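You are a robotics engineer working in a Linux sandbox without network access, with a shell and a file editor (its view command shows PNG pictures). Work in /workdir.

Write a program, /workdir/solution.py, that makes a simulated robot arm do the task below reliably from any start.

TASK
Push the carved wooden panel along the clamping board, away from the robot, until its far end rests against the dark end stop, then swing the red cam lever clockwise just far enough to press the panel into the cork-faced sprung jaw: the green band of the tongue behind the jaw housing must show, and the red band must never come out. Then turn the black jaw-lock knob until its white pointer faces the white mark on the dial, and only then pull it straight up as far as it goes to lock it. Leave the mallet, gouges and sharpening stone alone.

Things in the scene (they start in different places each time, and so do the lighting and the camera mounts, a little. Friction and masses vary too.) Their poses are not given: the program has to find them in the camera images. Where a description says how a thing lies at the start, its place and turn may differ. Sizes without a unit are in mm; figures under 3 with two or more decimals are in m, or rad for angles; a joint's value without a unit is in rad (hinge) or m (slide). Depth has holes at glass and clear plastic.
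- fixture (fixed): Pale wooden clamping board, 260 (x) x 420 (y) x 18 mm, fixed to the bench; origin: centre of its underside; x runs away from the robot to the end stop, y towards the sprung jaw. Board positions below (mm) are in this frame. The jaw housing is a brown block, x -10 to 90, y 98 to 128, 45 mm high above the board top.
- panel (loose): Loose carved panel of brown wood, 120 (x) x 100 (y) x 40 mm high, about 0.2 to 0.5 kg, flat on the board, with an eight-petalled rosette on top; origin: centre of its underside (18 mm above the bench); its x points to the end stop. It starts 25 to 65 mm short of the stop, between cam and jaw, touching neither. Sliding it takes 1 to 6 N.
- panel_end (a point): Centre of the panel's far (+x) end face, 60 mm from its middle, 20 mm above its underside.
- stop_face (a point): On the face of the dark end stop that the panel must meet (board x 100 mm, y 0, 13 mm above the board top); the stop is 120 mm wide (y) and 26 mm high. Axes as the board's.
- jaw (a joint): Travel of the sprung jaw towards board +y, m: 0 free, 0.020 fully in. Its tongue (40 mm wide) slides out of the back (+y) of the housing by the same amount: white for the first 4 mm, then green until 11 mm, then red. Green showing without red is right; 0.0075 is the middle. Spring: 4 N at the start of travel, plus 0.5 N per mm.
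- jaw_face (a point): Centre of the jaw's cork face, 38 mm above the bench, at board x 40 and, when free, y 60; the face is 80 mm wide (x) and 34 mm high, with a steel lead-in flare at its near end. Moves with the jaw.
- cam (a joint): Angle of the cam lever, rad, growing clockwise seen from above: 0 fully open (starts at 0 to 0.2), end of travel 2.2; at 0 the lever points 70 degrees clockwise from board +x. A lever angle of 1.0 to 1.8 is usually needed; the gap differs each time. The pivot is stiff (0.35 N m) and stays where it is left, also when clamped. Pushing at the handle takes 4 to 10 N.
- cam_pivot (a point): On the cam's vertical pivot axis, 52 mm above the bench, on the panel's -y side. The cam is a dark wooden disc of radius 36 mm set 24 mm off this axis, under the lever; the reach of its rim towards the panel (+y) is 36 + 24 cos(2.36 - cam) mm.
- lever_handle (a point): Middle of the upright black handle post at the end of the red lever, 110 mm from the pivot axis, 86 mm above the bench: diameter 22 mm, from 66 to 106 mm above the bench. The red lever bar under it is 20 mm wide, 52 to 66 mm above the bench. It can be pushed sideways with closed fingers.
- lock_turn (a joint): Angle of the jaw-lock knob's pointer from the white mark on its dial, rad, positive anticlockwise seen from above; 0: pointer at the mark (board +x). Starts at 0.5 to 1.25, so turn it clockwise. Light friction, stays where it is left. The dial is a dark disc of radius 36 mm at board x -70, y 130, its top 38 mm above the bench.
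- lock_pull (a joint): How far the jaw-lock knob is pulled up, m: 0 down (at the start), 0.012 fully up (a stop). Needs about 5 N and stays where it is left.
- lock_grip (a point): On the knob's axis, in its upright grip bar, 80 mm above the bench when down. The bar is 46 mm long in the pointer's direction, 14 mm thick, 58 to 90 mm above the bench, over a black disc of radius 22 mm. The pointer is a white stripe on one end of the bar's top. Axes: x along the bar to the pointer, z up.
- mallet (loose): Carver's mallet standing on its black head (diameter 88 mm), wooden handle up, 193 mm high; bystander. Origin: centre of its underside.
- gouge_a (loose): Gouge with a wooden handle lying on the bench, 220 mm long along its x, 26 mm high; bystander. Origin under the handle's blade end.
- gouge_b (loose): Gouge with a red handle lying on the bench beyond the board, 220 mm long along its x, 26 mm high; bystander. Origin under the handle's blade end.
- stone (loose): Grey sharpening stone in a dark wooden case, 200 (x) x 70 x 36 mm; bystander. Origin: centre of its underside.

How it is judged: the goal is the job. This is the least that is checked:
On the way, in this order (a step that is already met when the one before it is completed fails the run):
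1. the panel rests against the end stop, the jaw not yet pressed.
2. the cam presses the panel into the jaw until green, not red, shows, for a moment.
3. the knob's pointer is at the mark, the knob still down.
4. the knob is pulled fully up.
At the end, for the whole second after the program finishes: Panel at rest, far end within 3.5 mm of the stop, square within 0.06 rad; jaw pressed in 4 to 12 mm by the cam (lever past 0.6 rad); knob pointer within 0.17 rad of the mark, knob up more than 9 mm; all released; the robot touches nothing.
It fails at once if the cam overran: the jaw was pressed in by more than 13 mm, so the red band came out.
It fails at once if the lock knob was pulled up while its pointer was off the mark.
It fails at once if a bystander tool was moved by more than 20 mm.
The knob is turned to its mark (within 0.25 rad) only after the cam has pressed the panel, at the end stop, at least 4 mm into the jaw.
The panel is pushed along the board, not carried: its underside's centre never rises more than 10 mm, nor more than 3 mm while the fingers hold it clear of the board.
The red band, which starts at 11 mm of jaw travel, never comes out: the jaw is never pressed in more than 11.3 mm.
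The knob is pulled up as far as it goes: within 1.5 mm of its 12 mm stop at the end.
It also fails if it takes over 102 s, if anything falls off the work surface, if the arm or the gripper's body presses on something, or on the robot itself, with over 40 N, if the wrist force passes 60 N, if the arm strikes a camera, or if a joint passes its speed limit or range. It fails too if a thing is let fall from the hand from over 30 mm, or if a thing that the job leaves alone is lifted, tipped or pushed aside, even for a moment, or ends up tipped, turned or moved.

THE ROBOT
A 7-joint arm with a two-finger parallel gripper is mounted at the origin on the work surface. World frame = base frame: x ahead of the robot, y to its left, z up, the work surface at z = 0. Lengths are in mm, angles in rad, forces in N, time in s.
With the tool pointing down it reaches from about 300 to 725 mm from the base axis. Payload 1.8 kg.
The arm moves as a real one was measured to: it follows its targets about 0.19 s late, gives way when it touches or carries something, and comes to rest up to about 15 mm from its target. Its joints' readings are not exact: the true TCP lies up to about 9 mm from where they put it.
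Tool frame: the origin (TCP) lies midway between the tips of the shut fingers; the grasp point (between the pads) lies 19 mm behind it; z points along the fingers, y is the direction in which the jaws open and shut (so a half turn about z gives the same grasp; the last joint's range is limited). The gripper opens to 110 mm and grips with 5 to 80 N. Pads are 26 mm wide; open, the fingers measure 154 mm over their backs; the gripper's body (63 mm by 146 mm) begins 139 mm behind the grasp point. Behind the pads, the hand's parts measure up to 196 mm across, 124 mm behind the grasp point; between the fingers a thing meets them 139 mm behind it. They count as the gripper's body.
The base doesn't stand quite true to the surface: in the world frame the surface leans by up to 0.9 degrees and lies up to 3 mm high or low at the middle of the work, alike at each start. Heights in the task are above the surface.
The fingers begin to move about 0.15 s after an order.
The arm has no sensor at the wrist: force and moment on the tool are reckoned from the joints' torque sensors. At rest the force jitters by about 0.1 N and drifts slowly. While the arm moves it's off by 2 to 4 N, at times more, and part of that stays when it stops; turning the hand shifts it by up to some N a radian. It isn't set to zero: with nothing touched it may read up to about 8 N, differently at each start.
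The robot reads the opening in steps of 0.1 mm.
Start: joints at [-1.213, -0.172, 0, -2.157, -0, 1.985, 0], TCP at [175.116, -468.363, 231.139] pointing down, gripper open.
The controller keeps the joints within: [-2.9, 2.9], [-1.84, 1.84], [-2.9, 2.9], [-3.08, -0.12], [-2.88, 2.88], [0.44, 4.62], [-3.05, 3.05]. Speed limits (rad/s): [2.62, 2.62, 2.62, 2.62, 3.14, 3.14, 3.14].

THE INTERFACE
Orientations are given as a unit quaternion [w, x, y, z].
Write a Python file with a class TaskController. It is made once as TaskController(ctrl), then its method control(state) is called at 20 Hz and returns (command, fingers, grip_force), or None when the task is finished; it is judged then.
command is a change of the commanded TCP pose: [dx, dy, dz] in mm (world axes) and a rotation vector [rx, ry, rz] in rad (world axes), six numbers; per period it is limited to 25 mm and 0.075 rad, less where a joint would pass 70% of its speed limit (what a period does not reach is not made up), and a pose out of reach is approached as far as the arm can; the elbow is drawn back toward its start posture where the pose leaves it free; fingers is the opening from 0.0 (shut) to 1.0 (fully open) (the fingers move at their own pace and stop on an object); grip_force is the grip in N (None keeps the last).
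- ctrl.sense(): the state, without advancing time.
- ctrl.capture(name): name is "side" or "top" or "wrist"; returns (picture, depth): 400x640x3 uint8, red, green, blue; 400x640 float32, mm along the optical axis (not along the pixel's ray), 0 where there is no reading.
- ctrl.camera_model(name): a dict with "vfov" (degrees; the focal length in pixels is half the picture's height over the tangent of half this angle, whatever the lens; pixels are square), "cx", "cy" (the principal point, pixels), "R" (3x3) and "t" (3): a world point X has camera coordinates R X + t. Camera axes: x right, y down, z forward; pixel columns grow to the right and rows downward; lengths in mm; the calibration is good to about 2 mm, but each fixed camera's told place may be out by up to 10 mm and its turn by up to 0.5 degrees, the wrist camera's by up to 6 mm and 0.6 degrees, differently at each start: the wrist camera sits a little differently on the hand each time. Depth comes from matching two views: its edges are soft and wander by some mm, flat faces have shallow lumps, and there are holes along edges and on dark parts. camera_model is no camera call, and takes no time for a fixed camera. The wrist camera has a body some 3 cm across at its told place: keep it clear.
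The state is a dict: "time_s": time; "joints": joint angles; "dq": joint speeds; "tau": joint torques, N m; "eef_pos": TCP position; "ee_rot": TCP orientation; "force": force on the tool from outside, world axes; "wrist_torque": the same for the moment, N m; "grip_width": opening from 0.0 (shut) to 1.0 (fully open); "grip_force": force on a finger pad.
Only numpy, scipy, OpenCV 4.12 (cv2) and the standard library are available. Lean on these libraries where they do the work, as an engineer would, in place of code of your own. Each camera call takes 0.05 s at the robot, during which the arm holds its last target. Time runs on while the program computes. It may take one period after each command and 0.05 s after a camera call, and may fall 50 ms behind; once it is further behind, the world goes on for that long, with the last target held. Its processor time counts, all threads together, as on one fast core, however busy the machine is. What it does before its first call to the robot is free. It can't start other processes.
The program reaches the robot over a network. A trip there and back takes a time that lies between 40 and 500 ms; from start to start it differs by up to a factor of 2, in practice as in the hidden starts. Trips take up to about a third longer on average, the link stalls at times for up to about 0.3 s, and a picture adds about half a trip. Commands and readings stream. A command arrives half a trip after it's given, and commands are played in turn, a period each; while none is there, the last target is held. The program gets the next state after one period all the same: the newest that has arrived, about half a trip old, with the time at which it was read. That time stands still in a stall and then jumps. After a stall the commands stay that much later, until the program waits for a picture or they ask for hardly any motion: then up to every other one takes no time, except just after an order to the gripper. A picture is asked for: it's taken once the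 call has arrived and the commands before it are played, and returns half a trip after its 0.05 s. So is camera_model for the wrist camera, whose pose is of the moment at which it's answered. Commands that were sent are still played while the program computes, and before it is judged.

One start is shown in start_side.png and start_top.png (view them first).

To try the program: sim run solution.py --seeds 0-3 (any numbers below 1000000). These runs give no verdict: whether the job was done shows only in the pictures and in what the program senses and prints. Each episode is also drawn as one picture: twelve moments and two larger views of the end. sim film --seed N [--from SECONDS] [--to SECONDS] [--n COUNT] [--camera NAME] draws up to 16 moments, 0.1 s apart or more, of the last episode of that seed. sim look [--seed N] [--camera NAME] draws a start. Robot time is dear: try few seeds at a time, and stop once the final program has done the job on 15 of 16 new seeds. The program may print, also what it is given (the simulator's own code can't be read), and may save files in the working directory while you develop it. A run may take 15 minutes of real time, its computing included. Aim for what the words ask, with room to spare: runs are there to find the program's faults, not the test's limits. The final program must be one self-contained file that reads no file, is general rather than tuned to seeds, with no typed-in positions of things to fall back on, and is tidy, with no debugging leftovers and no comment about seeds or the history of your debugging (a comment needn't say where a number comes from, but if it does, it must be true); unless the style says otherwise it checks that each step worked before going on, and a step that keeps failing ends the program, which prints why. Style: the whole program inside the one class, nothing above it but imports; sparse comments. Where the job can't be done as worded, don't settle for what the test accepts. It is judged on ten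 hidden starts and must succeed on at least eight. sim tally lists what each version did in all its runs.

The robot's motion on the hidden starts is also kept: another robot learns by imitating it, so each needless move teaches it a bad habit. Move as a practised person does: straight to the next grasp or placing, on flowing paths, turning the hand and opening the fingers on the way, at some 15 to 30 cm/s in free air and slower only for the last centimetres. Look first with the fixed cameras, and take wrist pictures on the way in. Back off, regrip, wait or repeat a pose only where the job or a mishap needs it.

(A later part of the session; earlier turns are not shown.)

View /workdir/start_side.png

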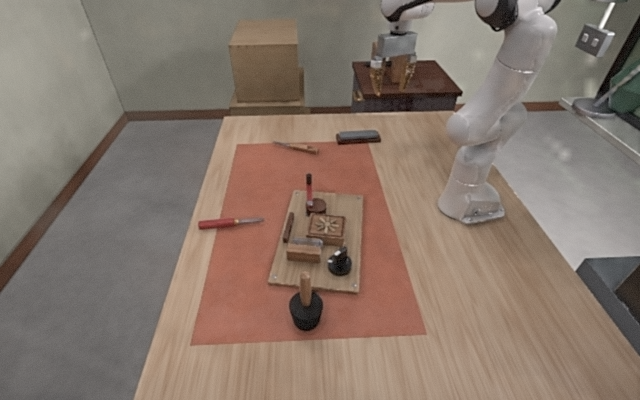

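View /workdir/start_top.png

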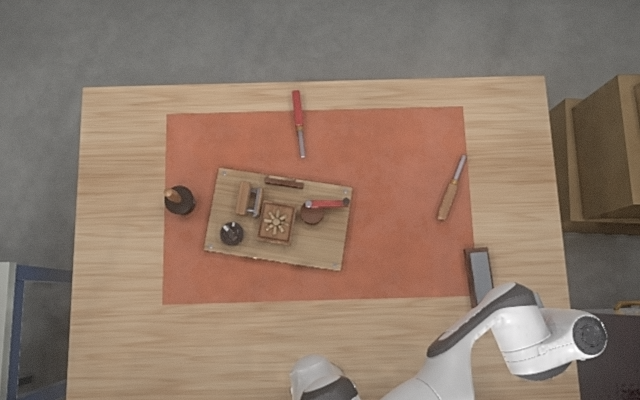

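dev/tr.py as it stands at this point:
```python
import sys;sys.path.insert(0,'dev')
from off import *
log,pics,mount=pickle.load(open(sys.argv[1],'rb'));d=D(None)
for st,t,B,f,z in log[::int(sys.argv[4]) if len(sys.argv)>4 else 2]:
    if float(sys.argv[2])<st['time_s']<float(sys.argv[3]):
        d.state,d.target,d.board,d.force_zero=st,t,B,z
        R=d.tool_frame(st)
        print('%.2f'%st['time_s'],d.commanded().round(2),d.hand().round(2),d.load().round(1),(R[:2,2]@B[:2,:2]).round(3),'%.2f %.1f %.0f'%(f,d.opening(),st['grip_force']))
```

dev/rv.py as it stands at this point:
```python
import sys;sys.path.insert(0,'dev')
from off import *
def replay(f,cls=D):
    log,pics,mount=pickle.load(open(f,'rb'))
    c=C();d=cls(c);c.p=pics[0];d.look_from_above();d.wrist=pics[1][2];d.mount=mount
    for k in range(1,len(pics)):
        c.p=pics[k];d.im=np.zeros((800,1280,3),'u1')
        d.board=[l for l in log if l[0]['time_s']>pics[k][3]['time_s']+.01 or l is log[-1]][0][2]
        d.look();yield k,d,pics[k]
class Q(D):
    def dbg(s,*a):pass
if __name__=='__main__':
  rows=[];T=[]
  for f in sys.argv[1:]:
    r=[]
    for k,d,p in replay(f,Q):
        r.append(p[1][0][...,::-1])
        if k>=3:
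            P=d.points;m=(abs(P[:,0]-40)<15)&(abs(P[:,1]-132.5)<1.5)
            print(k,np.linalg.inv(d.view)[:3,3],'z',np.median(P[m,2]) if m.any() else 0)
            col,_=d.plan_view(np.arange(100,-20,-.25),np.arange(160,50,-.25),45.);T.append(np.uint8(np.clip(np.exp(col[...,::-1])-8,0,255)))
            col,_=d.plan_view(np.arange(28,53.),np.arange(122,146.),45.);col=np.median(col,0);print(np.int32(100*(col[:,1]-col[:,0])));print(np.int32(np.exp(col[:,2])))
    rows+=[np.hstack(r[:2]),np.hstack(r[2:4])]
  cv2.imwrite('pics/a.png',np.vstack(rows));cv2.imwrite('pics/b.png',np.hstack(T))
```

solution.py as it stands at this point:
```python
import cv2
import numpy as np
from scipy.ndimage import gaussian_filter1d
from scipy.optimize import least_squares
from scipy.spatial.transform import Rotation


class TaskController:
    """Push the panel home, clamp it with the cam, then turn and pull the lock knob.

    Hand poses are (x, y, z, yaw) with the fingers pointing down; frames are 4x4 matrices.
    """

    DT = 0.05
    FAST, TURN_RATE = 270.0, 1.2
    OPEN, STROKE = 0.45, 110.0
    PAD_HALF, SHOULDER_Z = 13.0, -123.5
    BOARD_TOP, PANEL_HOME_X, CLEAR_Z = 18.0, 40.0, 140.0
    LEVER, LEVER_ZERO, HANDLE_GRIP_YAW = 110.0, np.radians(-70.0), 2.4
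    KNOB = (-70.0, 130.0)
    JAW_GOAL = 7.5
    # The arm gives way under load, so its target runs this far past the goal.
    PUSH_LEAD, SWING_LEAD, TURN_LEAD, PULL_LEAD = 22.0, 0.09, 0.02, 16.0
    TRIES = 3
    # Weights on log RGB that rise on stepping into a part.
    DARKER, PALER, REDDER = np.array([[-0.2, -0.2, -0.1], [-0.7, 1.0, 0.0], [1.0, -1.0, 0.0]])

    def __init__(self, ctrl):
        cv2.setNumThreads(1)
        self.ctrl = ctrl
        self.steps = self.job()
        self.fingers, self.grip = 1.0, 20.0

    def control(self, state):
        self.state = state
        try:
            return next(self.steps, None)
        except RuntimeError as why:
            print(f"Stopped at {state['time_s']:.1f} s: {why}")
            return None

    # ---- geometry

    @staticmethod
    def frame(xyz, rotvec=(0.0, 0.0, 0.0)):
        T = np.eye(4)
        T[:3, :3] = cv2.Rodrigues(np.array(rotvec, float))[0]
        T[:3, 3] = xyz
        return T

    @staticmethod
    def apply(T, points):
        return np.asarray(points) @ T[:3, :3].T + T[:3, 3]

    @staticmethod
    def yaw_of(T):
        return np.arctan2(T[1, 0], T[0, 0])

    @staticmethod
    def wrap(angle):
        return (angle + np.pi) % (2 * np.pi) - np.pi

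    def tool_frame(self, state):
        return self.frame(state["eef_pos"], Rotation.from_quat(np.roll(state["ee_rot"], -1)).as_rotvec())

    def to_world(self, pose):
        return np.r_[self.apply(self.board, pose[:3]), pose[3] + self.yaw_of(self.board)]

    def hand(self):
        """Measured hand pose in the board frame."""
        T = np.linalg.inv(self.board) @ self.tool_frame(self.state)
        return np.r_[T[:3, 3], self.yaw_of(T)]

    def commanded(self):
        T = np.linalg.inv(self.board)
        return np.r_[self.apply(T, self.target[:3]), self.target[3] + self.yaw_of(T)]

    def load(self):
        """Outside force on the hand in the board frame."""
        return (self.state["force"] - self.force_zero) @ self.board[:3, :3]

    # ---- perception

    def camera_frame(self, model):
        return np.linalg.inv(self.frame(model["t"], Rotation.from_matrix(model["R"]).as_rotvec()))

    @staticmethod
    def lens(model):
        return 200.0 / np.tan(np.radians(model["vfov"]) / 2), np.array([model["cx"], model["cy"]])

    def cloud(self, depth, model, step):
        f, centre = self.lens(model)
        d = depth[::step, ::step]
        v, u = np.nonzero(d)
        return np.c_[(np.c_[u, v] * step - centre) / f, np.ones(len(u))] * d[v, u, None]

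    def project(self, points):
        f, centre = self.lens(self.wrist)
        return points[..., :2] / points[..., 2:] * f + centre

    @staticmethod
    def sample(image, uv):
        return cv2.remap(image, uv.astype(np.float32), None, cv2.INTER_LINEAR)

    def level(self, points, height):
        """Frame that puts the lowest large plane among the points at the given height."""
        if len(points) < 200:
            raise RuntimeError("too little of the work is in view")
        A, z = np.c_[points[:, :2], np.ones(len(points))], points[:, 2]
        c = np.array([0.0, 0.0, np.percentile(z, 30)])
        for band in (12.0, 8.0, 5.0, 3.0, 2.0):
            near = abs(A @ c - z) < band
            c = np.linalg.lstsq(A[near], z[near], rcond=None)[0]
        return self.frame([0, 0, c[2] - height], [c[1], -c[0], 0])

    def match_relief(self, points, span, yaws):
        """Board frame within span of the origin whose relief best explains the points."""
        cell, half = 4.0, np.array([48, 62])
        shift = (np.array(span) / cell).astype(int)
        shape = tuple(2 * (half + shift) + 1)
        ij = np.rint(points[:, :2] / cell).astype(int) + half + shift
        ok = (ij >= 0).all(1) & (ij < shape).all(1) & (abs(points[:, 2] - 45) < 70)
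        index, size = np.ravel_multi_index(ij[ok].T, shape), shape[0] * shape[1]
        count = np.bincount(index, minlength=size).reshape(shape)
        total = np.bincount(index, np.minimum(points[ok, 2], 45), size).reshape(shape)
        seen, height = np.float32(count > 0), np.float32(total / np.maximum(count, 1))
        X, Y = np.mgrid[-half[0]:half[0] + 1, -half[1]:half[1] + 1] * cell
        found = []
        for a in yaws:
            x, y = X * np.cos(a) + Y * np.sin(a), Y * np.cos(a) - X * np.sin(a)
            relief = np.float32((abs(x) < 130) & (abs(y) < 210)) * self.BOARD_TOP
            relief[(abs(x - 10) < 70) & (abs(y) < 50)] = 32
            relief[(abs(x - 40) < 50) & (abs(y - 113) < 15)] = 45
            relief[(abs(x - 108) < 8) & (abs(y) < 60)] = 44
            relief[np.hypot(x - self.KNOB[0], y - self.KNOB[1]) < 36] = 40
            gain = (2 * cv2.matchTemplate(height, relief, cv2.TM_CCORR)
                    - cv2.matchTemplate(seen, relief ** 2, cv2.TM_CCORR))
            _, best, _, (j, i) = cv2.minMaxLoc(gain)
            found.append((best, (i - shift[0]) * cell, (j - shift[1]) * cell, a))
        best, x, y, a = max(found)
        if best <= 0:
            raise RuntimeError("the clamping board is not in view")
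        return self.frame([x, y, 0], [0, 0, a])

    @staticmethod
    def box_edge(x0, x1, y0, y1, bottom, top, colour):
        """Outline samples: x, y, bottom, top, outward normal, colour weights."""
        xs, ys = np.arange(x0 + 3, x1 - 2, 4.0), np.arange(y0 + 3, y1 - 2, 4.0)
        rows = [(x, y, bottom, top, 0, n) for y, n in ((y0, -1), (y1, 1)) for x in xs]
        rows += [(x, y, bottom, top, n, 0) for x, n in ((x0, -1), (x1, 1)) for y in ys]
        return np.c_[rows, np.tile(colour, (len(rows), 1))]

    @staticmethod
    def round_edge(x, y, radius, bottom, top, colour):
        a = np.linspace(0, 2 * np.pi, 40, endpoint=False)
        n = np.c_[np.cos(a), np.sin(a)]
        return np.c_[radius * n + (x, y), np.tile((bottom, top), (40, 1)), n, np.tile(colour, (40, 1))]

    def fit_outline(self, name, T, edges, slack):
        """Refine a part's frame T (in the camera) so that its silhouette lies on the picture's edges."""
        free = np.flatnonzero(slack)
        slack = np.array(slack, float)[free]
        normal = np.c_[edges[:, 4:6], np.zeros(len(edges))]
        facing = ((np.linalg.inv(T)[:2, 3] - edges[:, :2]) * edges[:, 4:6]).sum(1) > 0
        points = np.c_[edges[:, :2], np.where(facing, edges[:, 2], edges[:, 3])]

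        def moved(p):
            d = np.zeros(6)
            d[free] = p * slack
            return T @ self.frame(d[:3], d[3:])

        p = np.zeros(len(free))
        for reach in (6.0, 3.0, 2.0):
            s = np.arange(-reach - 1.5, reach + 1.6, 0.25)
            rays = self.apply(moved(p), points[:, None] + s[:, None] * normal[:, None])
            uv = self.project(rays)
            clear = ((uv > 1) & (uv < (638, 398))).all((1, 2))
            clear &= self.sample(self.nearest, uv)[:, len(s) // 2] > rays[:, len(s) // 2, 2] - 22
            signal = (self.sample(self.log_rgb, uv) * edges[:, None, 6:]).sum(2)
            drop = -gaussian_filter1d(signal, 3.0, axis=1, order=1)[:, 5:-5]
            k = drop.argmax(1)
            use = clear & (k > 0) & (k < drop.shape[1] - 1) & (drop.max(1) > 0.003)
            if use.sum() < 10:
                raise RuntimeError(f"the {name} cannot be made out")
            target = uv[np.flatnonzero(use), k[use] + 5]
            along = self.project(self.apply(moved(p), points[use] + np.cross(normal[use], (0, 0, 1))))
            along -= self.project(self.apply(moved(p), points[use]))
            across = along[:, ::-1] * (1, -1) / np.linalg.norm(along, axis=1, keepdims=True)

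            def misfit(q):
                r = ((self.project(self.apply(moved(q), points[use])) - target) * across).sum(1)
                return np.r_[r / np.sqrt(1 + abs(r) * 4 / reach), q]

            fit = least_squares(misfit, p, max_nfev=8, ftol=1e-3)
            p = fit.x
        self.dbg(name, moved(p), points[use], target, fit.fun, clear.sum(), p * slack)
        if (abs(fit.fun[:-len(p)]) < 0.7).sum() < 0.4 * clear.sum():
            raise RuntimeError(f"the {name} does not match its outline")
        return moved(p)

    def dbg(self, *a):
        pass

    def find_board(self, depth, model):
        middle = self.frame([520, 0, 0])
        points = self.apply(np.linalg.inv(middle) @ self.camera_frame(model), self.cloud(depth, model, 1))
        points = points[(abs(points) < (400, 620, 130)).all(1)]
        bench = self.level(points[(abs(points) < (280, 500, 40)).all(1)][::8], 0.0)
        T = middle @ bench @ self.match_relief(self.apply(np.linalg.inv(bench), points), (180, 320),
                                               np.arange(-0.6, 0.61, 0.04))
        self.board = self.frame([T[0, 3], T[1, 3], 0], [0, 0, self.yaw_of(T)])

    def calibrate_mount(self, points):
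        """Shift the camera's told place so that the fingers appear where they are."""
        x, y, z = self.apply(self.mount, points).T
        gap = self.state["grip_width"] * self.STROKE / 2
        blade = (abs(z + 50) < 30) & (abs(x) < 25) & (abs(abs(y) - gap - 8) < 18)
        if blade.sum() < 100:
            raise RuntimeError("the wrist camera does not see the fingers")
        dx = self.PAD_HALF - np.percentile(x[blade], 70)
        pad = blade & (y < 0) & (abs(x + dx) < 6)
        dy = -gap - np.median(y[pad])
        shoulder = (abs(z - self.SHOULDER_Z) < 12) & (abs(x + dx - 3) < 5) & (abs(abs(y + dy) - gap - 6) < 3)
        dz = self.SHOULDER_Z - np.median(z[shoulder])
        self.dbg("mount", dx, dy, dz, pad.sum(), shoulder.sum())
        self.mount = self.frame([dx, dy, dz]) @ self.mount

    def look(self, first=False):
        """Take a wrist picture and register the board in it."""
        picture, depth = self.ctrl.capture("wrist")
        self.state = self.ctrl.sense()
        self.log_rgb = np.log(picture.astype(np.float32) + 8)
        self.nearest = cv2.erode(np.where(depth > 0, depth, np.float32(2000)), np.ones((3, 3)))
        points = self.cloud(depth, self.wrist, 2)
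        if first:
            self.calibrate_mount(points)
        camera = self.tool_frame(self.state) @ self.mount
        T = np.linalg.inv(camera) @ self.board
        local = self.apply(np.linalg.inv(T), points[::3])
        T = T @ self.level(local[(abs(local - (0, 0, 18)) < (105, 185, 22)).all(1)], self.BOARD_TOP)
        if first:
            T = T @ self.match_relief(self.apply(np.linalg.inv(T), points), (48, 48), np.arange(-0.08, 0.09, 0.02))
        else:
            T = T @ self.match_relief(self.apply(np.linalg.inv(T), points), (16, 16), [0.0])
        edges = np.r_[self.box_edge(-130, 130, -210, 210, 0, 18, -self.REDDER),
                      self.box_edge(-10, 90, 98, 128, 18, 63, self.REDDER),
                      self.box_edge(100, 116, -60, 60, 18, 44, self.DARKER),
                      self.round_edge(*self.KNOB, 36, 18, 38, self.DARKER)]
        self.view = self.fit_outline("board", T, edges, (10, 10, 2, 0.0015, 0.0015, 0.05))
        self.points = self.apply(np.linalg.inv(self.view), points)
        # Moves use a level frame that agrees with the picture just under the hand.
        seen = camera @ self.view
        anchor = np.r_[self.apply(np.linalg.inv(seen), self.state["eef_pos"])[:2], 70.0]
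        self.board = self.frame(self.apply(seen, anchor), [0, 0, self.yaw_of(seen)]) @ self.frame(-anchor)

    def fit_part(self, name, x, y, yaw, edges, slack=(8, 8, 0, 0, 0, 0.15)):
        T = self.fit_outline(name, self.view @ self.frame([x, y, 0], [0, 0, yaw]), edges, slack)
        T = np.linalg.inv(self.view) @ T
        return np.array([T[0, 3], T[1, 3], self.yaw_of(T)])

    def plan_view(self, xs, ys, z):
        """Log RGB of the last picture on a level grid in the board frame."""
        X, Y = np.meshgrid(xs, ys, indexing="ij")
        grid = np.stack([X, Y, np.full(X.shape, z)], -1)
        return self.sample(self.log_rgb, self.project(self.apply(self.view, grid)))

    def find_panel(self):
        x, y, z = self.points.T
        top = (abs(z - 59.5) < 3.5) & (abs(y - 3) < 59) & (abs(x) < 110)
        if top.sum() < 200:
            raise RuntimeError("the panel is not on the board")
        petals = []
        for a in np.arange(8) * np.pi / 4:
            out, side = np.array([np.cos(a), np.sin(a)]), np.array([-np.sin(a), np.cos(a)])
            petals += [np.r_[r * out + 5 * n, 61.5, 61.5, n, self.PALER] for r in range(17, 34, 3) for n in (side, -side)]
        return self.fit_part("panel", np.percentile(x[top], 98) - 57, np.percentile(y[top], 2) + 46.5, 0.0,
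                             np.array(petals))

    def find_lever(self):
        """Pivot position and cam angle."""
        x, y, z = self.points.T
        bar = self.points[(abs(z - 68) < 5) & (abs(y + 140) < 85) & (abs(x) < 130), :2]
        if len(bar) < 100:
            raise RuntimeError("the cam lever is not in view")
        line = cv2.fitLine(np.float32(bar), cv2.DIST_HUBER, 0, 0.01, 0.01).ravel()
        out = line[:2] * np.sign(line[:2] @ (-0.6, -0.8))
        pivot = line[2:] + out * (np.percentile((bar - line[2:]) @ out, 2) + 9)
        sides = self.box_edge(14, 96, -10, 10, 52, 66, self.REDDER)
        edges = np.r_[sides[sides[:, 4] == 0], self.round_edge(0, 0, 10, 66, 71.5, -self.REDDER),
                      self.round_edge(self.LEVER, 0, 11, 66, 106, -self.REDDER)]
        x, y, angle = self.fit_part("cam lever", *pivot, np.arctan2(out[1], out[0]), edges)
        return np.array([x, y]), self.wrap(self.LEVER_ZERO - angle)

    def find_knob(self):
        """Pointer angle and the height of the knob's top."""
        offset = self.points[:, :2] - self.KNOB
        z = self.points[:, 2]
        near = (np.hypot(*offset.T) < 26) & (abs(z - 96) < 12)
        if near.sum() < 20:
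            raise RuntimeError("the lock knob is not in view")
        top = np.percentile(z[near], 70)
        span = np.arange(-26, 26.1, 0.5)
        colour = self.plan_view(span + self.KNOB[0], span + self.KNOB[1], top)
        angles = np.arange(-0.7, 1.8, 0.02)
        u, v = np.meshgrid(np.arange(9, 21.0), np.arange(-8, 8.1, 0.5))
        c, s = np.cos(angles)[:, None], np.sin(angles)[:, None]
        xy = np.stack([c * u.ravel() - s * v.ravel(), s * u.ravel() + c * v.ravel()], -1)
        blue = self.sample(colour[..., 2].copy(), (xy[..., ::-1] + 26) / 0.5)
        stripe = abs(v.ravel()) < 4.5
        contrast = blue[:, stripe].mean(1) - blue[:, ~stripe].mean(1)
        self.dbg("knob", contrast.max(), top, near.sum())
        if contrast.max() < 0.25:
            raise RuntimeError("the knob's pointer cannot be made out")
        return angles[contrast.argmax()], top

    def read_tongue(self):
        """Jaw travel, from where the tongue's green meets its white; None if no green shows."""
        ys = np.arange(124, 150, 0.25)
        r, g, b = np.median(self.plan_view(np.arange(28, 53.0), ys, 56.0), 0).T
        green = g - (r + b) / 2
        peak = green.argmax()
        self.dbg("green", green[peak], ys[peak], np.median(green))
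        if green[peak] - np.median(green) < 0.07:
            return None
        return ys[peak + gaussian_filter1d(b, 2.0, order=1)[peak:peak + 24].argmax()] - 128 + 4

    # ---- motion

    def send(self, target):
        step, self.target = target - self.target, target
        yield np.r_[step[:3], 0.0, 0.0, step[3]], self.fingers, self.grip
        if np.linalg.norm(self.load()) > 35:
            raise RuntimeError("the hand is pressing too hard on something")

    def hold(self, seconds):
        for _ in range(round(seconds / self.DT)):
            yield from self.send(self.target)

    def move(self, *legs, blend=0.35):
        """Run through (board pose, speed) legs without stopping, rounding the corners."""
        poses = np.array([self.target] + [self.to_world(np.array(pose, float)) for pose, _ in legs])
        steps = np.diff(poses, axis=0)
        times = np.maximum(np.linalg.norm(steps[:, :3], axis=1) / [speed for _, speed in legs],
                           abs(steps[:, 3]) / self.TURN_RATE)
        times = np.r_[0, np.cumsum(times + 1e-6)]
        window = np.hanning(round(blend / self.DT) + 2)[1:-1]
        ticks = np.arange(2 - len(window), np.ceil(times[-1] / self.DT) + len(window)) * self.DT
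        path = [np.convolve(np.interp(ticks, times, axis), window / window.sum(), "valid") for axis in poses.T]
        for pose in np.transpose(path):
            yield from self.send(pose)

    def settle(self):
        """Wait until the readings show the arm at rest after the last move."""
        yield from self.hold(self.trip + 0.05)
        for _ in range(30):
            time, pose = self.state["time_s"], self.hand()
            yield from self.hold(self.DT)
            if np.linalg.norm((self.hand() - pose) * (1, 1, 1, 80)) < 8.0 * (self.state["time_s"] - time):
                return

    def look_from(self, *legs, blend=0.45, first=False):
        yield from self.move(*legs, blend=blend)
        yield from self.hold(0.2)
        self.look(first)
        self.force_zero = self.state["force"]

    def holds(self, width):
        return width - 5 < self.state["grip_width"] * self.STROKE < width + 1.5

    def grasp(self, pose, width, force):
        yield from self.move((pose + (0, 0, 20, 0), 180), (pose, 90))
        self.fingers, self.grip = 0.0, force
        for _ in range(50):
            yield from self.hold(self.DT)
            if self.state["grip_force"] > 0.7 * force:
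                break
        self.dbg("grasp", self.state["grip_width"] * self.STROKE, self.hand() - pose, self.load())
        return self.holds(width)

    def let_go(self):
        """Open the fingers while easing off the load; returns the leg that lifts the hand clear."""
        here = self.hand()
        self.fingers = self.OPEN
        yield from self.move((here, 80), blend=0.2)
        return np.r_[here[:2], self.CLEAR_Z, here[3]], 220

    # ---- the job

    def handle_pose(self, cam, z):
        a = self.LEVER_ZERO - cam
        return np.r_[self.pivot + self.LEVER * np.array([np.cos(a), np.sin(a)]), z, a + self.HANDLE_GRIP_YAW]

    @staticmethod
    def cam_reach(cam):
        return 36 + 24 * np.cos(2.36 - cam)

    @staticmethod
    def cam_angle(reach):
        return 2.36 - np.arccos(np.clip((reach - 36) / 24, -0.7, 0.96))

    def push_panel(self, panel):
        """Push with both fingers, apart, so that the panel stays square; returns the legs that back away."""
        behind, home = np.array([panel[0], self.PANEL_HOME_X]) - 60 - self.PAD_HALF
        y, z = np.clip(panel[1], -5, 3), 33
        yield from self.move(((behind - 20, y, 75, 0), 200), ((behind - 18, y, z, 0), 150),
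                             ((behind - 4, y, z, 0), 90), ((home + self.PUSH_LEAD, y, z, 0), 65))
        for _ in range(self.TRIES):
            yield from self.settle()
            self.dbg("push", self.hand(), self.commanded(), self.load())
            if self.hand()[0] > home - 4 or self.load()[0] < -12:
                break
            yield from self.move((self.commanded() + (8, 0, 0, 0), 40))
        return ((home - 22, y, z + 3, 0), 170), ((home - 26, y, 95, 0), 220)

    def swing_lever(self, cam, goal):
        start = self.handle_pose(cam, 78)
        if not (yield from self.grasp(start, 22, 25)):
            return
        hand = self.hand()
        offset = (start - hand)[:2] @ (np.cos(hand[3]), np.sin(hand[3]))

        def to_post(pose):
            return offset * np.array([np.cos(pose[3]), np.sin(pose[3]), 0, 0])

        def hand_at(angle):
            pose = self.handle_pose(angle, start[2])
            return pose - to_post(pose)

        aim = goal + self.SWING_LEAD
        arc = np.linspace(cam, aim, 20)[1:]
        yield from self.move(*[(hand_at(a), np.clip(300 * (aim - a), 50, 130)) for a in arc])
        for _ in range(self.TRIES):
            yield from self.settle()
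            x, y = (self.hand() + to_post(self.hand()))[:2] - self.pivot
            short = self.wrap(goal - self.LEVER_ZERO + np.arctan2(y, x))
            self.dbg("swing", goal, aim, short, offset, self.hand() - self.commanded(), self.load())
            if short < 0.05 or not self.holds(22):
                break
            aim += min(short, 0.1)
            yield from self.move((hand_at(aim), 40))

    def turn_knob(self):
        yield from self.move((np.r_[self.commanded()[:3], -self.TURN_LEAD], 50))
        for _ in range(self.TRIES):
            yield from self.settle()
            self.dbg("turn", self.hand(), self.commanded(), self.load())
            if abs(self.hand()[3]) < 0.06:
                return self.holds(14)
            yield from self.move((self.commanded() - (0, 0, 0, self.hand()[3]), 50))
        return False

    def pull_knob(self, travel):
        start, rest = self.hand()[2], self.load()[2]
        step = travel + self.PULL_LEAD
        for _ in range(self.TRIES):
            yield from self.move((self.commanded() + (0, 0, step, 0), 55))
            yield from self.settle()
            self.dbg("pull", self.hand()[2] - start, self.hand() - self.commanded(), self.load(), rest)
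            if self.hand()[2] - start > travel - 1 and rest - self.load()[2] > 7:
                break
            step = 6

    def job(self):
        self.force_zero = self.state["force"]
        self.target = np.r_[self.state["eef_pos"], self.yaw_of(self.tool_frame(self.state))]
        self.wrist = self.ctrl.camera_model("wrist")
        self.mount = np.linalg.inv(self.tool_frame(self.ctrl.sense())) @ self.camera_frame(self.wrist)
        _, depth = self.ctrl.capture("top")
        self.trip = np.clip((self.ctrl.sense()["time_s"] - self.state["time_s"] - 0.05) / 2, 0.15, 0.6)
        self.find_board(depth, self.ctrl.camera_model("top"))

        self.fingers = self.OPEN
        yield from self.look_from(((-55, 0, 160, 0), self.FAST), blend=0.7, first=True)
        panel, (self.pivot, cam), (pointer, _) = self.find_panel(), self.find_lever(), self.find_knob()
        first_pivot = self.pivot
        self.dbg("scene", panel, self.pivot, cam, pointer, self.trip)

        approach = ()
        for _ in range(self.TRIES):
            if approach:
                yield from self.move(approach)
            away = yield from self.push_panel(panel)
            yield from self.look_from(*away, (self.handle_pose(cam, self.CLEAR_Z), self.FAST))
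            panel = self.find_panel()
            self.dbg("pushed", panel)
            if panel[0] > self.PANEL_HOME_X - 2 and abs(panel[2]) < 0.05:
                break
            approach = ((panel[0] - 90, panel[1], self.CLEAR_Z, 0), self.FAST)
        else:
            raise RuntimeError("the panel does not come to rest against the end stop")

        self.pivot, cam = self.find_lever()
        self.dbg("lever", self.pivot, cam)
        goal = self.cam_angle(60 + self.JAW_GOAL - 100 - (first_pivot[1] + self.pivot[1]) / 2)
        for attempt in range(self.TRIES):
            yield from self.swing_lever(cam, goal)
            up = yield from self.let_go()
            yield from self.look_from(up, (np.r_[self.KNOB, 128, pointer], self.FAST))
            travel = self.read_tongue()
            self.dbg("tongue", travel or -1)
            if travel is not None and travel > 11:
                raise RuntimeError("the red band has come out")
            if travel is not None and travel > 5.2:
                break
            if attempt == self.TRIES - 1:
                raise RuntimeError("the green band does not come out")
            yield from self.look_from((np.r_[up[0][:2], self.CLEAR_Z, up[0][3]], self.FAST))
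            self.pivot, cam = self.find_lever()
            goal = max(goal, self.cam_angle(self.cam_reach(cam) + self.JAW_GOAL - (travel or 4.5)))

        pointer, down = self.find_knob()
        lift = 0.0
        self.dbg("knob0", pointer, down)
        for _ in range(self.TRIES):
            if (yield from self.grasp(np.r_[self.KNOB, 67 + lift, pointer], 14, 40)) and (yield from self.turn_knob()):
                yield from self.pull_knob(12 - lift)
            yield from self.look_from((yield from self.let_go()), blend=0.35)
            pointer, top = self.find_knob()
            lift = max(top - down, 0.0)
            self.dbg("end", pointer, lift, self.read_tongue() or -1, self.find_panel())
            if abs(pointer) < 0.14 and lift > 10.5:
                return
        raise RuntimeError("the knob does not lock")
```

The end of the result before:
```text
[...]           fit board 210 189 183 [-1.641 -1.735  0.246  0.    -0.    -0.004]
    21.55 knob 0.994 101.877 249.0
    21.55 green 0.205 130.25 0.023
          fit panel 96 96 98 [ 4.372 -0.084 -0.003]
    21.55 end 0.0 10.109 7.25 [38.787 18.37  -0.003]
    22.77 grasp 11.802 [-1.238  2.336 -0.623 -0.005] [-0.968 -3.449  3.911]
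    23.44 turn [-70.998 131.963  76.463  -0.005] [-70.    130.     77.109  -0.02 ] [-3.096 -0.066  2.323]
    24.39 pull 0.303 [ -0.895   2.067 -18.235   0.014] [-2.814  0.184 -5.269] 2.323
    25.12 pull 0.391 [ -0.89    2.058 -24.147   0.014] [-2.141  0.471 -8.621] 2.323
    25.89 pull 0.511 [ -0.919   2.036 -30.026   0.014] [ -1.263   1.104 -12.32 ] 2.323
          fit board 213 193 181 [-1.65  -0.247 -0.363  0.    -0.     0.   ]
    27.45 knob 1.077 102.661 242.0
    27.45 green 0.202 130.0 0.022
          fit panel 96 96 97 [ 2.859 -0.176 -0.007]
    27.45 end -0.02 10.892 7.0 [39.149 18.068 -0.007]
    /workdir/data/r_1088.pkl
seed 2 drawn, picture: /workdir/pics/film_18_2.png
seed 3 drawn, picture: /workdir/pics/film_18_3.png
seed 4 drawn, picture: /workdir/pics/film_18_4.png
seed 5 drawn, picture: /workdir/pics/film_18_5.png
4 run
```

```bash
cd /workdir; python3 - <<'E'
s=open('solution.py').read()
s=s.replace('''        self.points = self.apply(np.linalg.inv(self.view), points)
''','''        # The outline gives the board's distance more truly than the depth does.
        scale = (np.linalg.inv(self.view)[2, 3] - self.BOARD_TOP) / (np.linalg.inv(T)[2, 3] - self.BOARD_TOP)
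        self.points = self.apply(np.linalg.inv(self.view), points * scale)
''')
open('solution.py','w').write(s)
E
sed -i 's/d.look_from_above()/d.find_board(c.p[1][1],c.p[2])/; s/col,_=/col=/g' dev/rv.py
cat > dev/an.py <<'E'
import sys;sys.path.insert(0,'dev')
from rv import *
for f in sys.argv[1:]:
    print(f)
    for k,d,p in replay(f,Q):
        o='%d'%k
        for fn in (d.find_panel,d.find_lever,d.find_knob,d.read_tongue):
            try:
                r=fn();o+=' | '+str(np.round(np.hstack([r]if np.isscalar(r) else r),3) if r is not None else None)
                if fn==d.find_lever:o+=' pred %.2f'%(r[0][1]+d.cam_reach(r[1])+40)
            except RuntimeError as e:o+=' | x'
        print(o)
E
python3 dev/an.py data/r_*; python3 dev/rv.py data/r_45890.pkl data/r_1088.pkl >/dev/null; python3 dev/tr.py data/r_1088.pkl 5 8.8 2
```

View /workdir/pics/a.png

View /workdir/pics/b.png

```text
data/r_1088.pkl
1 | [-21.228   3.484  -0.014] | [ 49.969 -83.206   0.078] pred -22.87 | [ 1.28 90.06] | None
2 | [38.738  6.967  0.006] | [ 49.297 -82.998   0.098] pred -22.30 | x | None
3 | [39.652 17.457 -0.009] | x | [ 1.22  90.619] | [6.75]
4 | [38.808 18.37  -0.004] | [ 48.523 -80.366   1.392] pred 9.25 | [  0.    102.065] | [7.25]
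5 | [38.807 18.372 -0.007] | [ 48.777 -80.236   1.394] pred 9.42 | [  0.    102.255] | [7.25]
data/r_14983.pkl
1 | [ 2.55  -0.318  0.002] | [ 49.269 -82.745   0.069] pred -22.57 | [ 1.    90.193] | None
2 | [39.792 -0.565  0.004] | [ 49.015 -82.14    0.077] pred -21.82 | x | None
3 | [40.508 16.726 -0.003] | [ 49.42  -81.98    1.394] pred 7.66 | [ 0.92  90.863] | [6.5]
4 | [40.338 17.02  -0.002] | [ 49.527 -82.294   1.364] pred 6.75 | [  0.    102.681] | [7.]
data/r_1715.pkl
1 | [-12.29    1.816  -0.023] | [ 49.831 -80.731   0.066] pred -20.62 | [ 1.04  90.229] | None
2 | [39.919  3.245 -0.002] | [ 48.981 -80.301   0.052] pred -20.44 | x | None
3 | [40.452 17.222  0.003] | [ 49.392 -79.205   1.298] pred 8.48 | [ 0.98 90.76] | [7.]
4 | [40.508 17.549  0.001] | [ 49.698 -80.125   1.271] pred 7.00 | [  0.    102.694] | [7.]
data/r_45890.pkl
1 | [7.55  1.125 0.   ] | [ 50.097 -83.644   0.076] pred -23.35 | [ 1.12  90.368] | None
2 | [39.732  3.134  0.004] | [ 48.898 -82.873   0.099] pred -22.15 | x | None
3 | [40.557 15.596 -0.008] | [ 49.491 -82.673   1.186] pred 2.60 | [ 1.08  90.564] | [5.75]
4 | [40.314 16.002 -0.007] | [ 50.258 -84.692   1.367] pred 4.42 | [  0.04  102.717] | [6.25]
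data/r_797.pkl
1 | [-3.702  0.179  0.001] | [ 49.434 -82.966   0.058] pred -22.99 | [ 1.12  90.217] | None
2 | [40.302  1.521  0.002] | [ 50.067 -82.112   0.068] pred -21.96 | x | None
3 | [40.151 18.81  -0.005] | [ 49.088 -82.571   1.541] pred 9.81 | [ 1.08  90.655] | [7.5]
4 | [40.041 19.133 -0.003] | x | [ 0.    90.686] | [7.75]
Traceback (most recent call last):
  File "/workdir/dev/tr.py", line 8, in <module>
    print('%.2f'%st['time_s'],d.commanded().round(2),d.hand().round(2),d.load().round(1),(R[:2,2]@B[:2,:2]).round(3),'%.2f %.1f %.0f'%(f,d.opening(),st['grip_force']))
                                                                                                                                         ^^^^^^^^^
AttributeError: 'D' object has no attribute 'opening'
```

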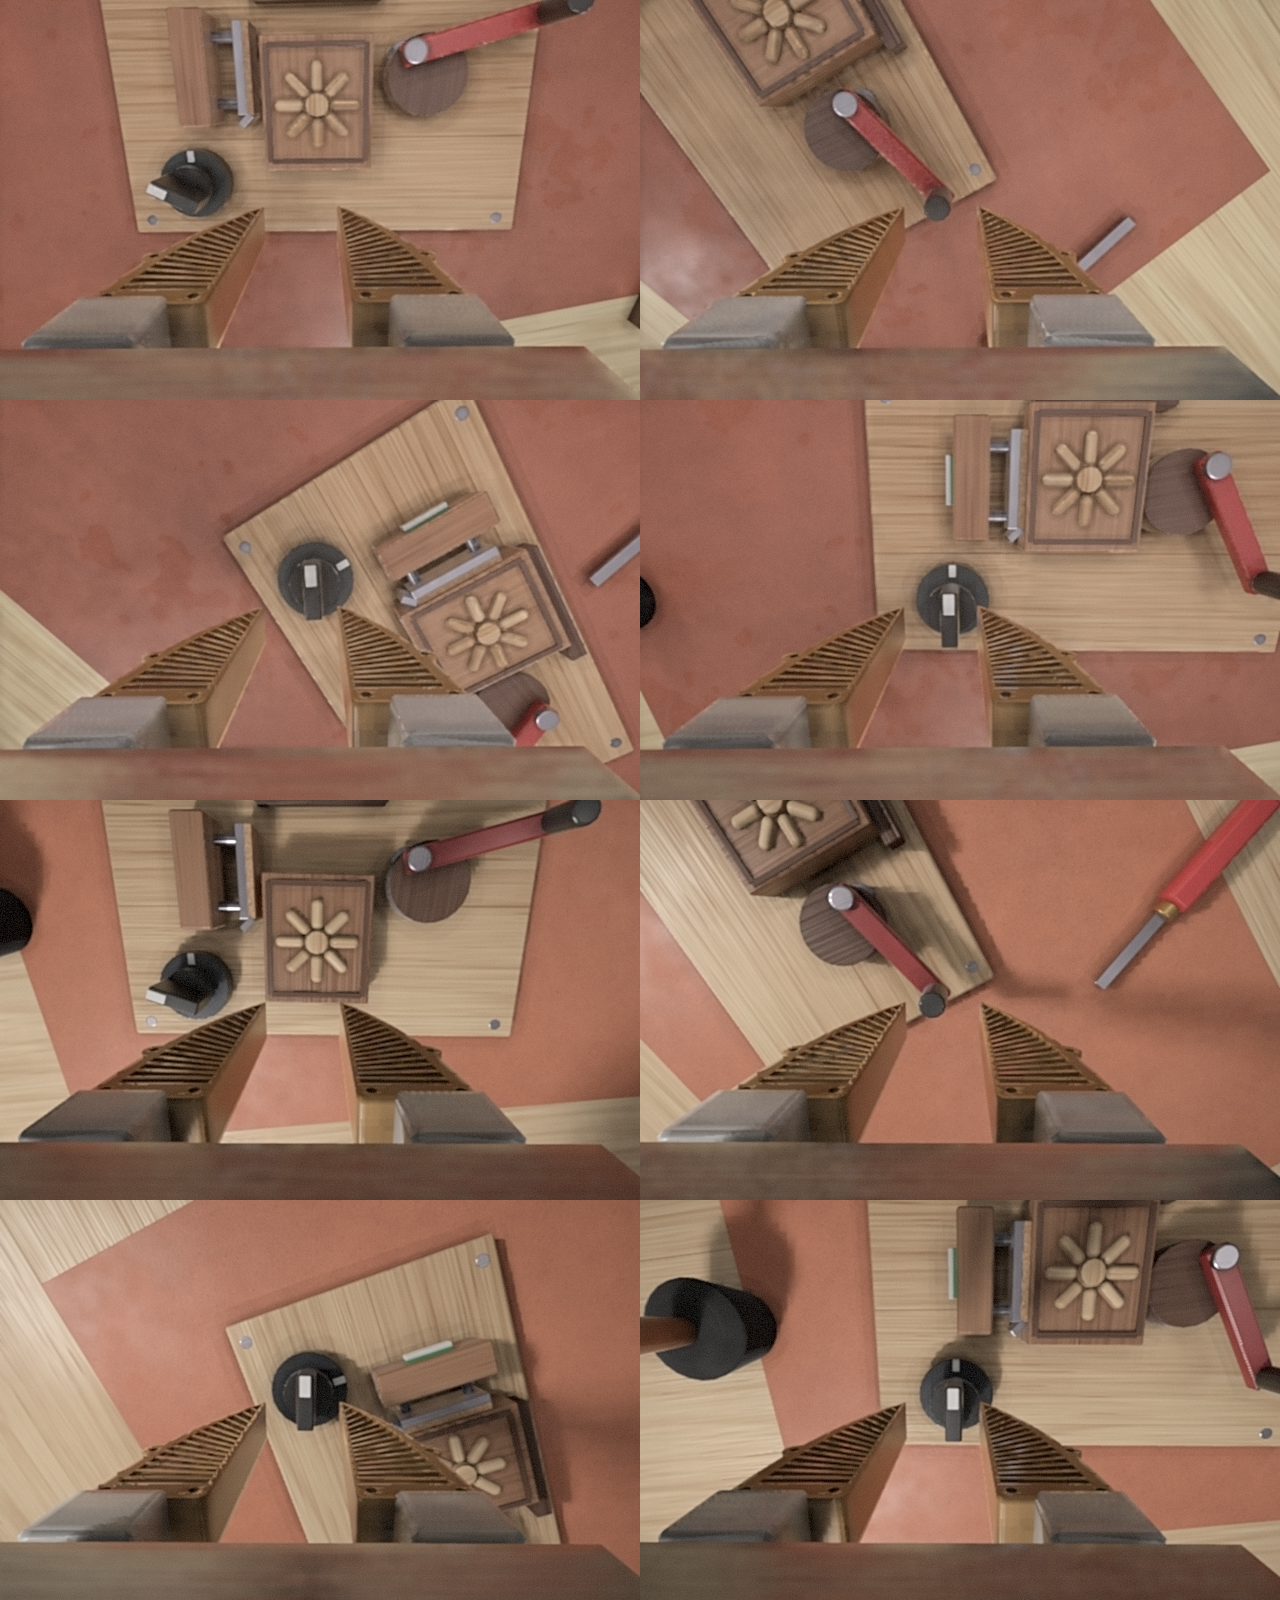

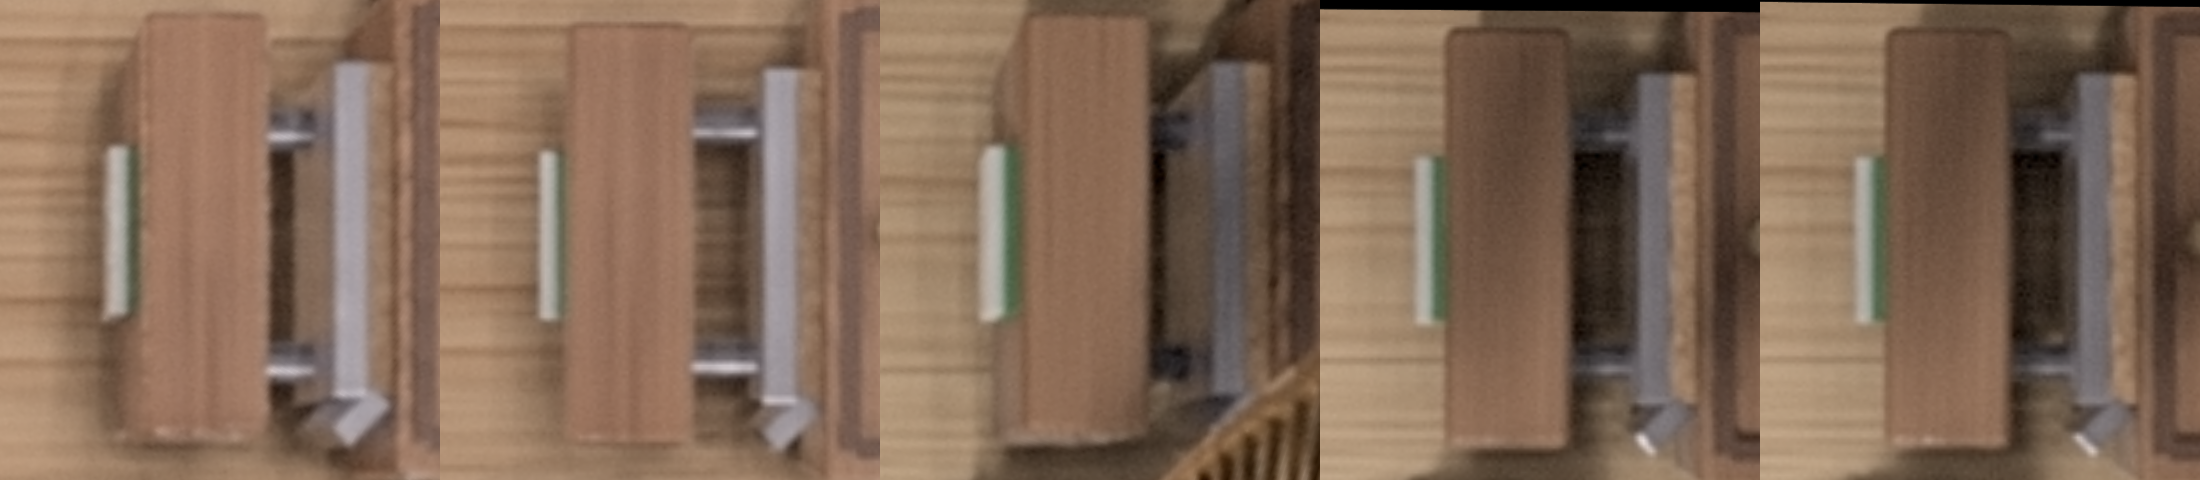

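```bash
cd /workdir; sed -i "s/d.opening()/st['grip_width']*110/" dev/tr.py; python3 dev/tr.py data/r_1088.pkl 5 8.8 2;  python3 dev/tr.py data/r_1088.pkl 12.8 14.6 2; python3 dev/tr.py data/r_1088.pkl 19 21.3 2; sim film --seed 5 --from 5.5 --to 8.5 --n 12 --camera wrist
```

```text
5.07 [-112.51    3.     46.45    0.  ] [-91.22   9.32 108.55   0.01] [1.7 1.5 0.1] [-0.012  0.008] 0.45 49.5 0
5.17 [-109.03    3.     36.49    0.  ] [-102.17    7.52   90.34    0.01] [0.8 0.8 0.5] [-0.013  0.006] 0.45 49.5 0
5.27 [-102.17    3.     33.2     0.  ] [-110.22    6.07   74.25    0.01] [ 1.1  1.7 -0.3] [-0.012  0.006] 0.45 49.5 0
5.36 [-94.63   3.    33.     0.  ] [-113.54    4.51   61.43    0.01] [ 1.3  1.  -0.3] [-0.009  0.005] 0.45 49.5 0
5.46 [-87.92   3.    33.     0.  ] [-113.62    2.99   49.47    0.01] [ 0.9  0.4 -1.8] [-0.007  0.003] 0.45 49.5 0
5.56 [-81.42   3.    33.     0.  ] [-111.09    1.59   40.46    0.01] [ 1.3  0.8 -0.7] [-0.007  0.003] 0.45 49.5 0
5.65 [-74.92   3.    33.     0.  ] [-107.47    0.01   35.48    0.01] [-0.1 -0.1 -1.6] [-0.009  0.002] 0.45 49.5 0
5.77 [-68.42   3.    33.     0.  ] [-99.74  -0.74  33.99   0.  ] [ 0.2  0.6 -0.9] [-0.01   0.003] 0.45 49.5 0
5.87 [-61.92   3.    33.     0.  ] [-91.79  -0.28  34.5    0.  ] [-1.4  1.2 -0.6] [-0.006  0.005] 0.45 49.5 0
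5.95 [-55.42   3.    33.     0.  ] [-85.86   0.32  34.74   0.  ] [-0.6  2.  -0.5] [-0.003  0.006] 0.45 49.5 1
6.07 [-48.92   3.    33.     0.  ] [-77.89   1.18  34.84   0.  ] [ 0.9  0.6 -0.8] [-0.     0.008] 0.45 49.5 0
6.17 [-42.42   3.    33.     0.  ] [-70.93   1.84  34.89   0.  ] [-1.   0.7 -0.7] [0.003 0.01 ] 0.45 49.5 0
6.27 [-35.92   3.    33.     0.  ] [-63.82   2.45  34.96   0.  ] [-0.9  1.5 -2.1] [0.006 0.012] 0.45 49.5 0
6.37 [-29.42   3.    33.     0.  ] [-56.59   3.05  35.     0.  ] [-0.5  1.1 -0.1] [0.009 0.013] 0.45 49.5 0
6.47 [-22.92   3.    33.     0.  ] [-49.32   3.64  35.     0.  ] [-0.9  2.  -0.4] [0.012 0.015] 0.45 49.5 0
6.56 [-16.71   3.    33.     0.  ] [-43.01   4.04  34.92  -0.  ] [-1.   0.9  0.2] [0.014 0.016] 0.45 49.5 0
6.67 [-12.46   3.    33.     0.  ] [-36.04   4.31  34.87  -0.  ] [ 0.6 -0.1 -0. ] [0.014 0.016] 0.45 49.5 0
6.77 [-11.08   3.    33.     0.  ] [-35.3    3.29  33.84  -0.  ] [-4.4  0.2  3.1] [0.001 0.011] 0.45 49.5 3
6.85 [-11.   3.  33.   0.] [-35.36   3.26  33.16  -0.  ] [-5.9  0.   2.6] [-0.008  0.008] 0.45 49.5 4
6.96 [-11.   3.  33.   0.] [-35.43   3.23  32.66  -0.  ] [-7.8  0.8  3.6] [-0.019  0.004] 0.45 49.5 4
7.05 [-11.   3.  33.   0.] [-35.52   3.19  32.36  -0.  ] [-9.   0.2  3.3] [-0.025  0.002] 0.45 49.5 5
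7.17 [-11.16   3.    33.01  -0.  ] [-35.58   3.18  32.01  -0.  ] [-9.2 -0.   3.5] [-0.029 -0.   ] 0.45 49.5 5
7.27 [-13.77   3.    33.19  -0.  ] [-35.61   3.2   31.76  -0.  ] [-9.  -0.4  3.4] [-0.029 -0.001] 0.45 49.5 5
7.35 [-22.25   3.    33.77  -0.  ] [-35.59   3.2   31.71  -0.  ] [-9.4 -0.3  3.4] [-0.029 -0.001] 0.45 49.5 5
7.47 [-35.9    3.    35.69  -0.  ] [-35.57   3.17  31.71  -0.  ] [-9.6 -0.4  3.8] [-0.029 -0.002] 0.45 49.5 5
7.57 [-48.37   3.    42.66  -0.  ] [-35.61   3.19  31.66  -0.  ] [-8.7 -0.6  3.3] [-0.029 -0.003] 0.45 49.5 4
7.67 [-55.13   2.91  57.35   0.  ] [-35.94   3.25  31.46  -0.  ] [-4.9 -0.4  1. ] [-0.029 -0.003] 0.45 49.5 3
7.75 [-56.13   0.87  76.14   0.01] [-36.36   3.38  31.25   0.  ] [-0.4 -0.3 -0.9] [-0.029 -0.004] 0.45 49.5 0
7.86 [-51.13  -7.35  91.36   0.06] [-37.87   3.92  32.26   0.  ] [ 1.2 -0.2 -2.9] [-0.025 -0.004] 0.45 49.5 0
7.96 [-40.05 -23.25 100.39   0.15] [-40.77   4.86  37.54   0.01] [ 0.4  1.5 -3.3] [-0.017 -0.004] 0.45 49.5 0
8.06 [-25.52 -43.5  105.88   0.27] [-42.25   5.36  49.53   0.01] [ 0.5  1.6 -2.6] [-0.006 -0.005] 0.45 49.5 0
8.10 [-10.43 -64.46 110.79   0.39] [-42.69   4.61  56.43   0.02] [-0.3  3.4 -2.3] [-0.003 -0.007] 0.45 49.5 0
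8.25 [  4.66 -85.43 115.7    0.51] [-39.17  -6.54  83.07   0.08] [-0.4  4.2 -0.4] [ 0.011 -0.011] 0.45 49.5 0
8.36 [  19.76 -106.4   120.61    0.63] [-30.97 -22.34  97.49   0.15] [2.  0.1 0.4] [ 0.02 -0.01] 0.45 49.5 0
8.44 [  34.85 -127.36  125.51    0.75] [-25.06 -33.2  103.01   0.19] [-0.8  2.2 -0.6] [ 0.024 -0.008] 0.45 49.5 0
8.57 [  49.93 -148.31  130.42    0.87] [-15.34 -51.56 107.77   0.3 ] [-0.3  2.3 -2.2] [ 0.024 -0.007] 0.45 49.5 0
8.67 [  64.07 -167.95  135.01    0.98] [ -4.06 -71.03 112.85   0.41] [-0.2  1.4 -0.7] [ 0.025 -0.006] 0.45 49.5 0
8.77 [  74.22 -182.04  138.31    1.06] [  9.88 -93.15 118.8    0.52] [ 0.2  0.  -0.7] [ 0.027 -0.006] 0.45 49.5 0
12.90 [ -55.58 -123.21   78.     -0.36] [ -50.31 -134.4    74.72   -0.32] [ 0.7 -0.3 -1.6] [-0.019 -0.007] 0.00 19.3 25
12.99 [ -55.58 -123.21   78.     -0.36] [ -50.9  -133.23   74.72   -0.33] [ 1.1 -0.2 -1.4] [-0.018 -0.007] 0.00 19.3 25
13.10 [ -54.55 -125.42   77.25   -0.35] [ -51.09 -132.85   74.7    -0.34] [ 0.6 -0.2 -1.7] [-0.018 -0.007] 0.45 19.3 25
13.18 [ -51.92 -131.07   75.34   -0.34] [ -51.13 -132.74   74.7    -0.34] [ 0.6 -0.8 -1.9] [-0.018 -0.007] 0.45 19.3 25
13.30 [ -51.05 -132.95   74.71   -0.33] [ -51.15 -132.67   74.71   -0.34] [ 0.7 -0.9 -1.7] [-0.018 -0.007] 0.45 19.3 25
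13.39 [ -51.05 -132.95   75.89   -0.33] [ -51.18 -132.42   74.71   -0.34] [ 0.1  2.3 -1.1] [-0.018 -0.007] 0.45 30.9 0
13.47 [ -51.05 -132.95   82.7    -0.33] [ -51.14 -131.74   74.73   -0.34] [-0.2  2.8 -1.3] [-0.017 -0.007] 0.45 46.2 0
13.57 [ -51.05 -132.94   97.87   -0.33] [ -50.68 -132.08   74.82   -0.34] [-0.7  3.2 -1.6] [-0.016 -0.007] 0.45 49.1 0
13.70 [ -51.13 -131.75  117.32   -0.33] [ -50.41 -133.14   74.88   -0.34] [-0.4  3.4 -1.4] [-0.016 -0.006] 0.45 49.5 0
13.78 [ -51.59 -125.37  131.95   -0.29] [ -50.14 -133.52   75.27   -0.34] [ 0.   3.8 -2.1] [-0.015 -0.006] 0.45 49.5 0
13.90 [ -52.59 -111.51  137.9    -0.2 ] [ -47.45 -133.5    80.39   -0.34] [-0.3  3.5 -2.1] [-0.006 -0.005] 0.45 49.5 0
13.98 [-53.95 -92.71 138.16  -0.09] [ -46.28 -133.21   89.88   -0.34] [-0.6  3.2 -0.8] [-0.004 -0.005] 0.45 49.5 0
14.09 [-55.37 -72.91 137.26   0.03] [ -44.86 -130.67  108.41   -0.32] [-0.8  3.2 -1.1] [-0.001 -0.006] 0.45 49.5 0
14.20 [-56.8  -53.11 136.36   0.15] [ -43.21 -122.45  126.3    -0.26] [0.1 1.6 0.5] [ 0.008 -0.006] 0.45 49.5 0
14.30 [-58.23 -33.31 135.45   0.27] [ -43.16 -108.31  135.77   -0.17] [ 0.1  1.5 -1.2] [ 0.018 -0.005] 0.45 49.5 0
14.39 [-59.66 -13.51 134.55   0.39] [-45.07 -91.05 137.95  -0.08] [-0.   2.1 -0.2] [ 0.022 -0.006] 0.45 49.5 0
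14.50 [-61.08   6.29 133.65   0.51] [-50.26 -69.14 137.25   0.05] [-0.9  1.7  0.2] [ 0.022 -0.008] 0.45 49.5 0
14.58 [-62.51  26.09 132.74   0.63] [-54.08 -52.43 136.46   0.15] [-1.1  2.9 -1.5] [ 0.021 -0.009] 0.45 49.5 0
19.10 [-70.   130.    70.3   -0.02] [-72.51 131.24  66.06  -0.  ] [-2.1  3.2  2.5] [-0.012 -0.008] 0.00 11.8 40
19.19 [-70.   130.    75.25  -0.02] [-72.52 131.23  66.03  -0.  ] [-2.5  3.4  2.5] [-0.012 -0.008] 0.00 11.8 40
19.28 [-70.   130.    80.75  -0.02] [-72.51 131.25  66.06  -0.  ] [-2.3  3.6  2.2] [-0.012 -0.008] 0.00 11.8 40
19.40 [-70.   130.    86.25  -0.02] [-72.49 131.27  66.13  -0.  ] [-2.   3.5  0.3] [-0.012 -0.007] 0.00 11.8 40
19.50 [-70.   130.    91.29  -0.02] [-72.47 131.28  66.2   -0.  ] [-1.6  3.5 -2.7] [-0.011 -0.007] 0.00 11.8 40
19.58 [-70.   130.    94.27  -0.02] [-72.4  131.33  66.34  -0.  ] [-1.6  3.6 -3.6] [-0.011 -0.007] 0.00 11.8 40
19.70 [-70.   130.    94.98  -0.02] [-72.28 131.4   67.52  -0.  ] [-2.2  3.  -4. ] [-0.01  -0.007] 0.00 11.8 40
19.80 [-70.   130.    95.    -0.02] [-72.31 131.34  70.12  -0.  ] [-1.8  3.4 -4.3] [-0.009 -0.006] 0.00 11.8 40
19.89 [-70.   130.    95.    -0.02] [-72.38 131.24  73.54  -0.  ] [-3.4  2.4 -5.8] [-0.008 -0.005] 0.00 11.8 40
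20.00 [-70.   130.    95.    -0.02] [-72.45 131.15  77.29  -0.  ] [-2.1  2.8 -5.5] [-0.007 -0.004] 0.00 11.8 40
20.10 [-70.08 130.04  94.45  -0.02] [-72.48 131.07  78.52  -0.  ] [-1.6  4.  -9.7] [-0.006 -0.004] 0.45 11.8 40
20.19 [-70.89 130.39  89.08  -0.01] [-72.48 131.09  78.53  -0.  ] [-1.6  4.2 -9.2] [-0.006 -0.004] 0.45 11.8 40
20.27 [-72.01 130.87  81.64  -0.01] [-72.47 131.08  78.53  -0.  ] [-1.5  4.2 -8.9] [-0.006 -0.004] 0.45 11.8 40
20.40 [-72.47 131.07  78.62  -0.  ] [-72.47 131.1   78.54  -0.  ] [-1.8  3.9 -7.3] [-0.006 -0.004] 0.45 12.4 18
20.48 [-72.48 131.07  78.92  -0.  ] [-71.15 131.37  79.91  -0.  ] [ 0.4  3.3 -0.9] [-0.004 -0.002] 0.45 34.5 0
20.58 [-72.48 131.07  84.83  -0.  ] [-69.64 131.27  81.18  -0.01] [ 0.9  2.8 -0.4] [-0.002 -0.001] 0.45 47.6 0
20.68 [-72.48 131.07 100.92  -0.  ] [-69.66 131.18  81.09  -0.01] [ 0.5  2.4 -0.6] [-0.002 -0.001] 0.45 49.3 0
20.80 [-72.48 131.07 121.39  -0.  ] [-69.65 131.18  81.09  -0.01] [ 0.5  2.2 -0.4] [-0.002 -0.001] 0.45 49.5 0
20.90 [-72.48 131.07 135.39  -0.  ] [-69.63 131.2   81.15  -0.01] [ 0.3  2.2 -0.9] [-0.002 -0.001] 0.45 49.5 0
21.00 [-72.48 131.07 139.76  -0.  ] [-68.41 132.1   84.06  -0.01] [-0.2  1.9 -2.1] [0.002 0.002] 0.45 49.5 0
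21.10 [-72.48 131.07 140.    -0.  ] [-67.51 132.76  94.78  -0.01] [ 0.3  3.  -1.9] [0.001 0.002] 0.45 49.5 0
21.17 [-72.48 131.07 140.    -0.  ] [-66.76 133.31 106.04  -0.01] [ 0.7  2.  -1.2] [0.002 0.002] 0.45 49.5 0
picture: /workdir/pics/part_0_5.png
```

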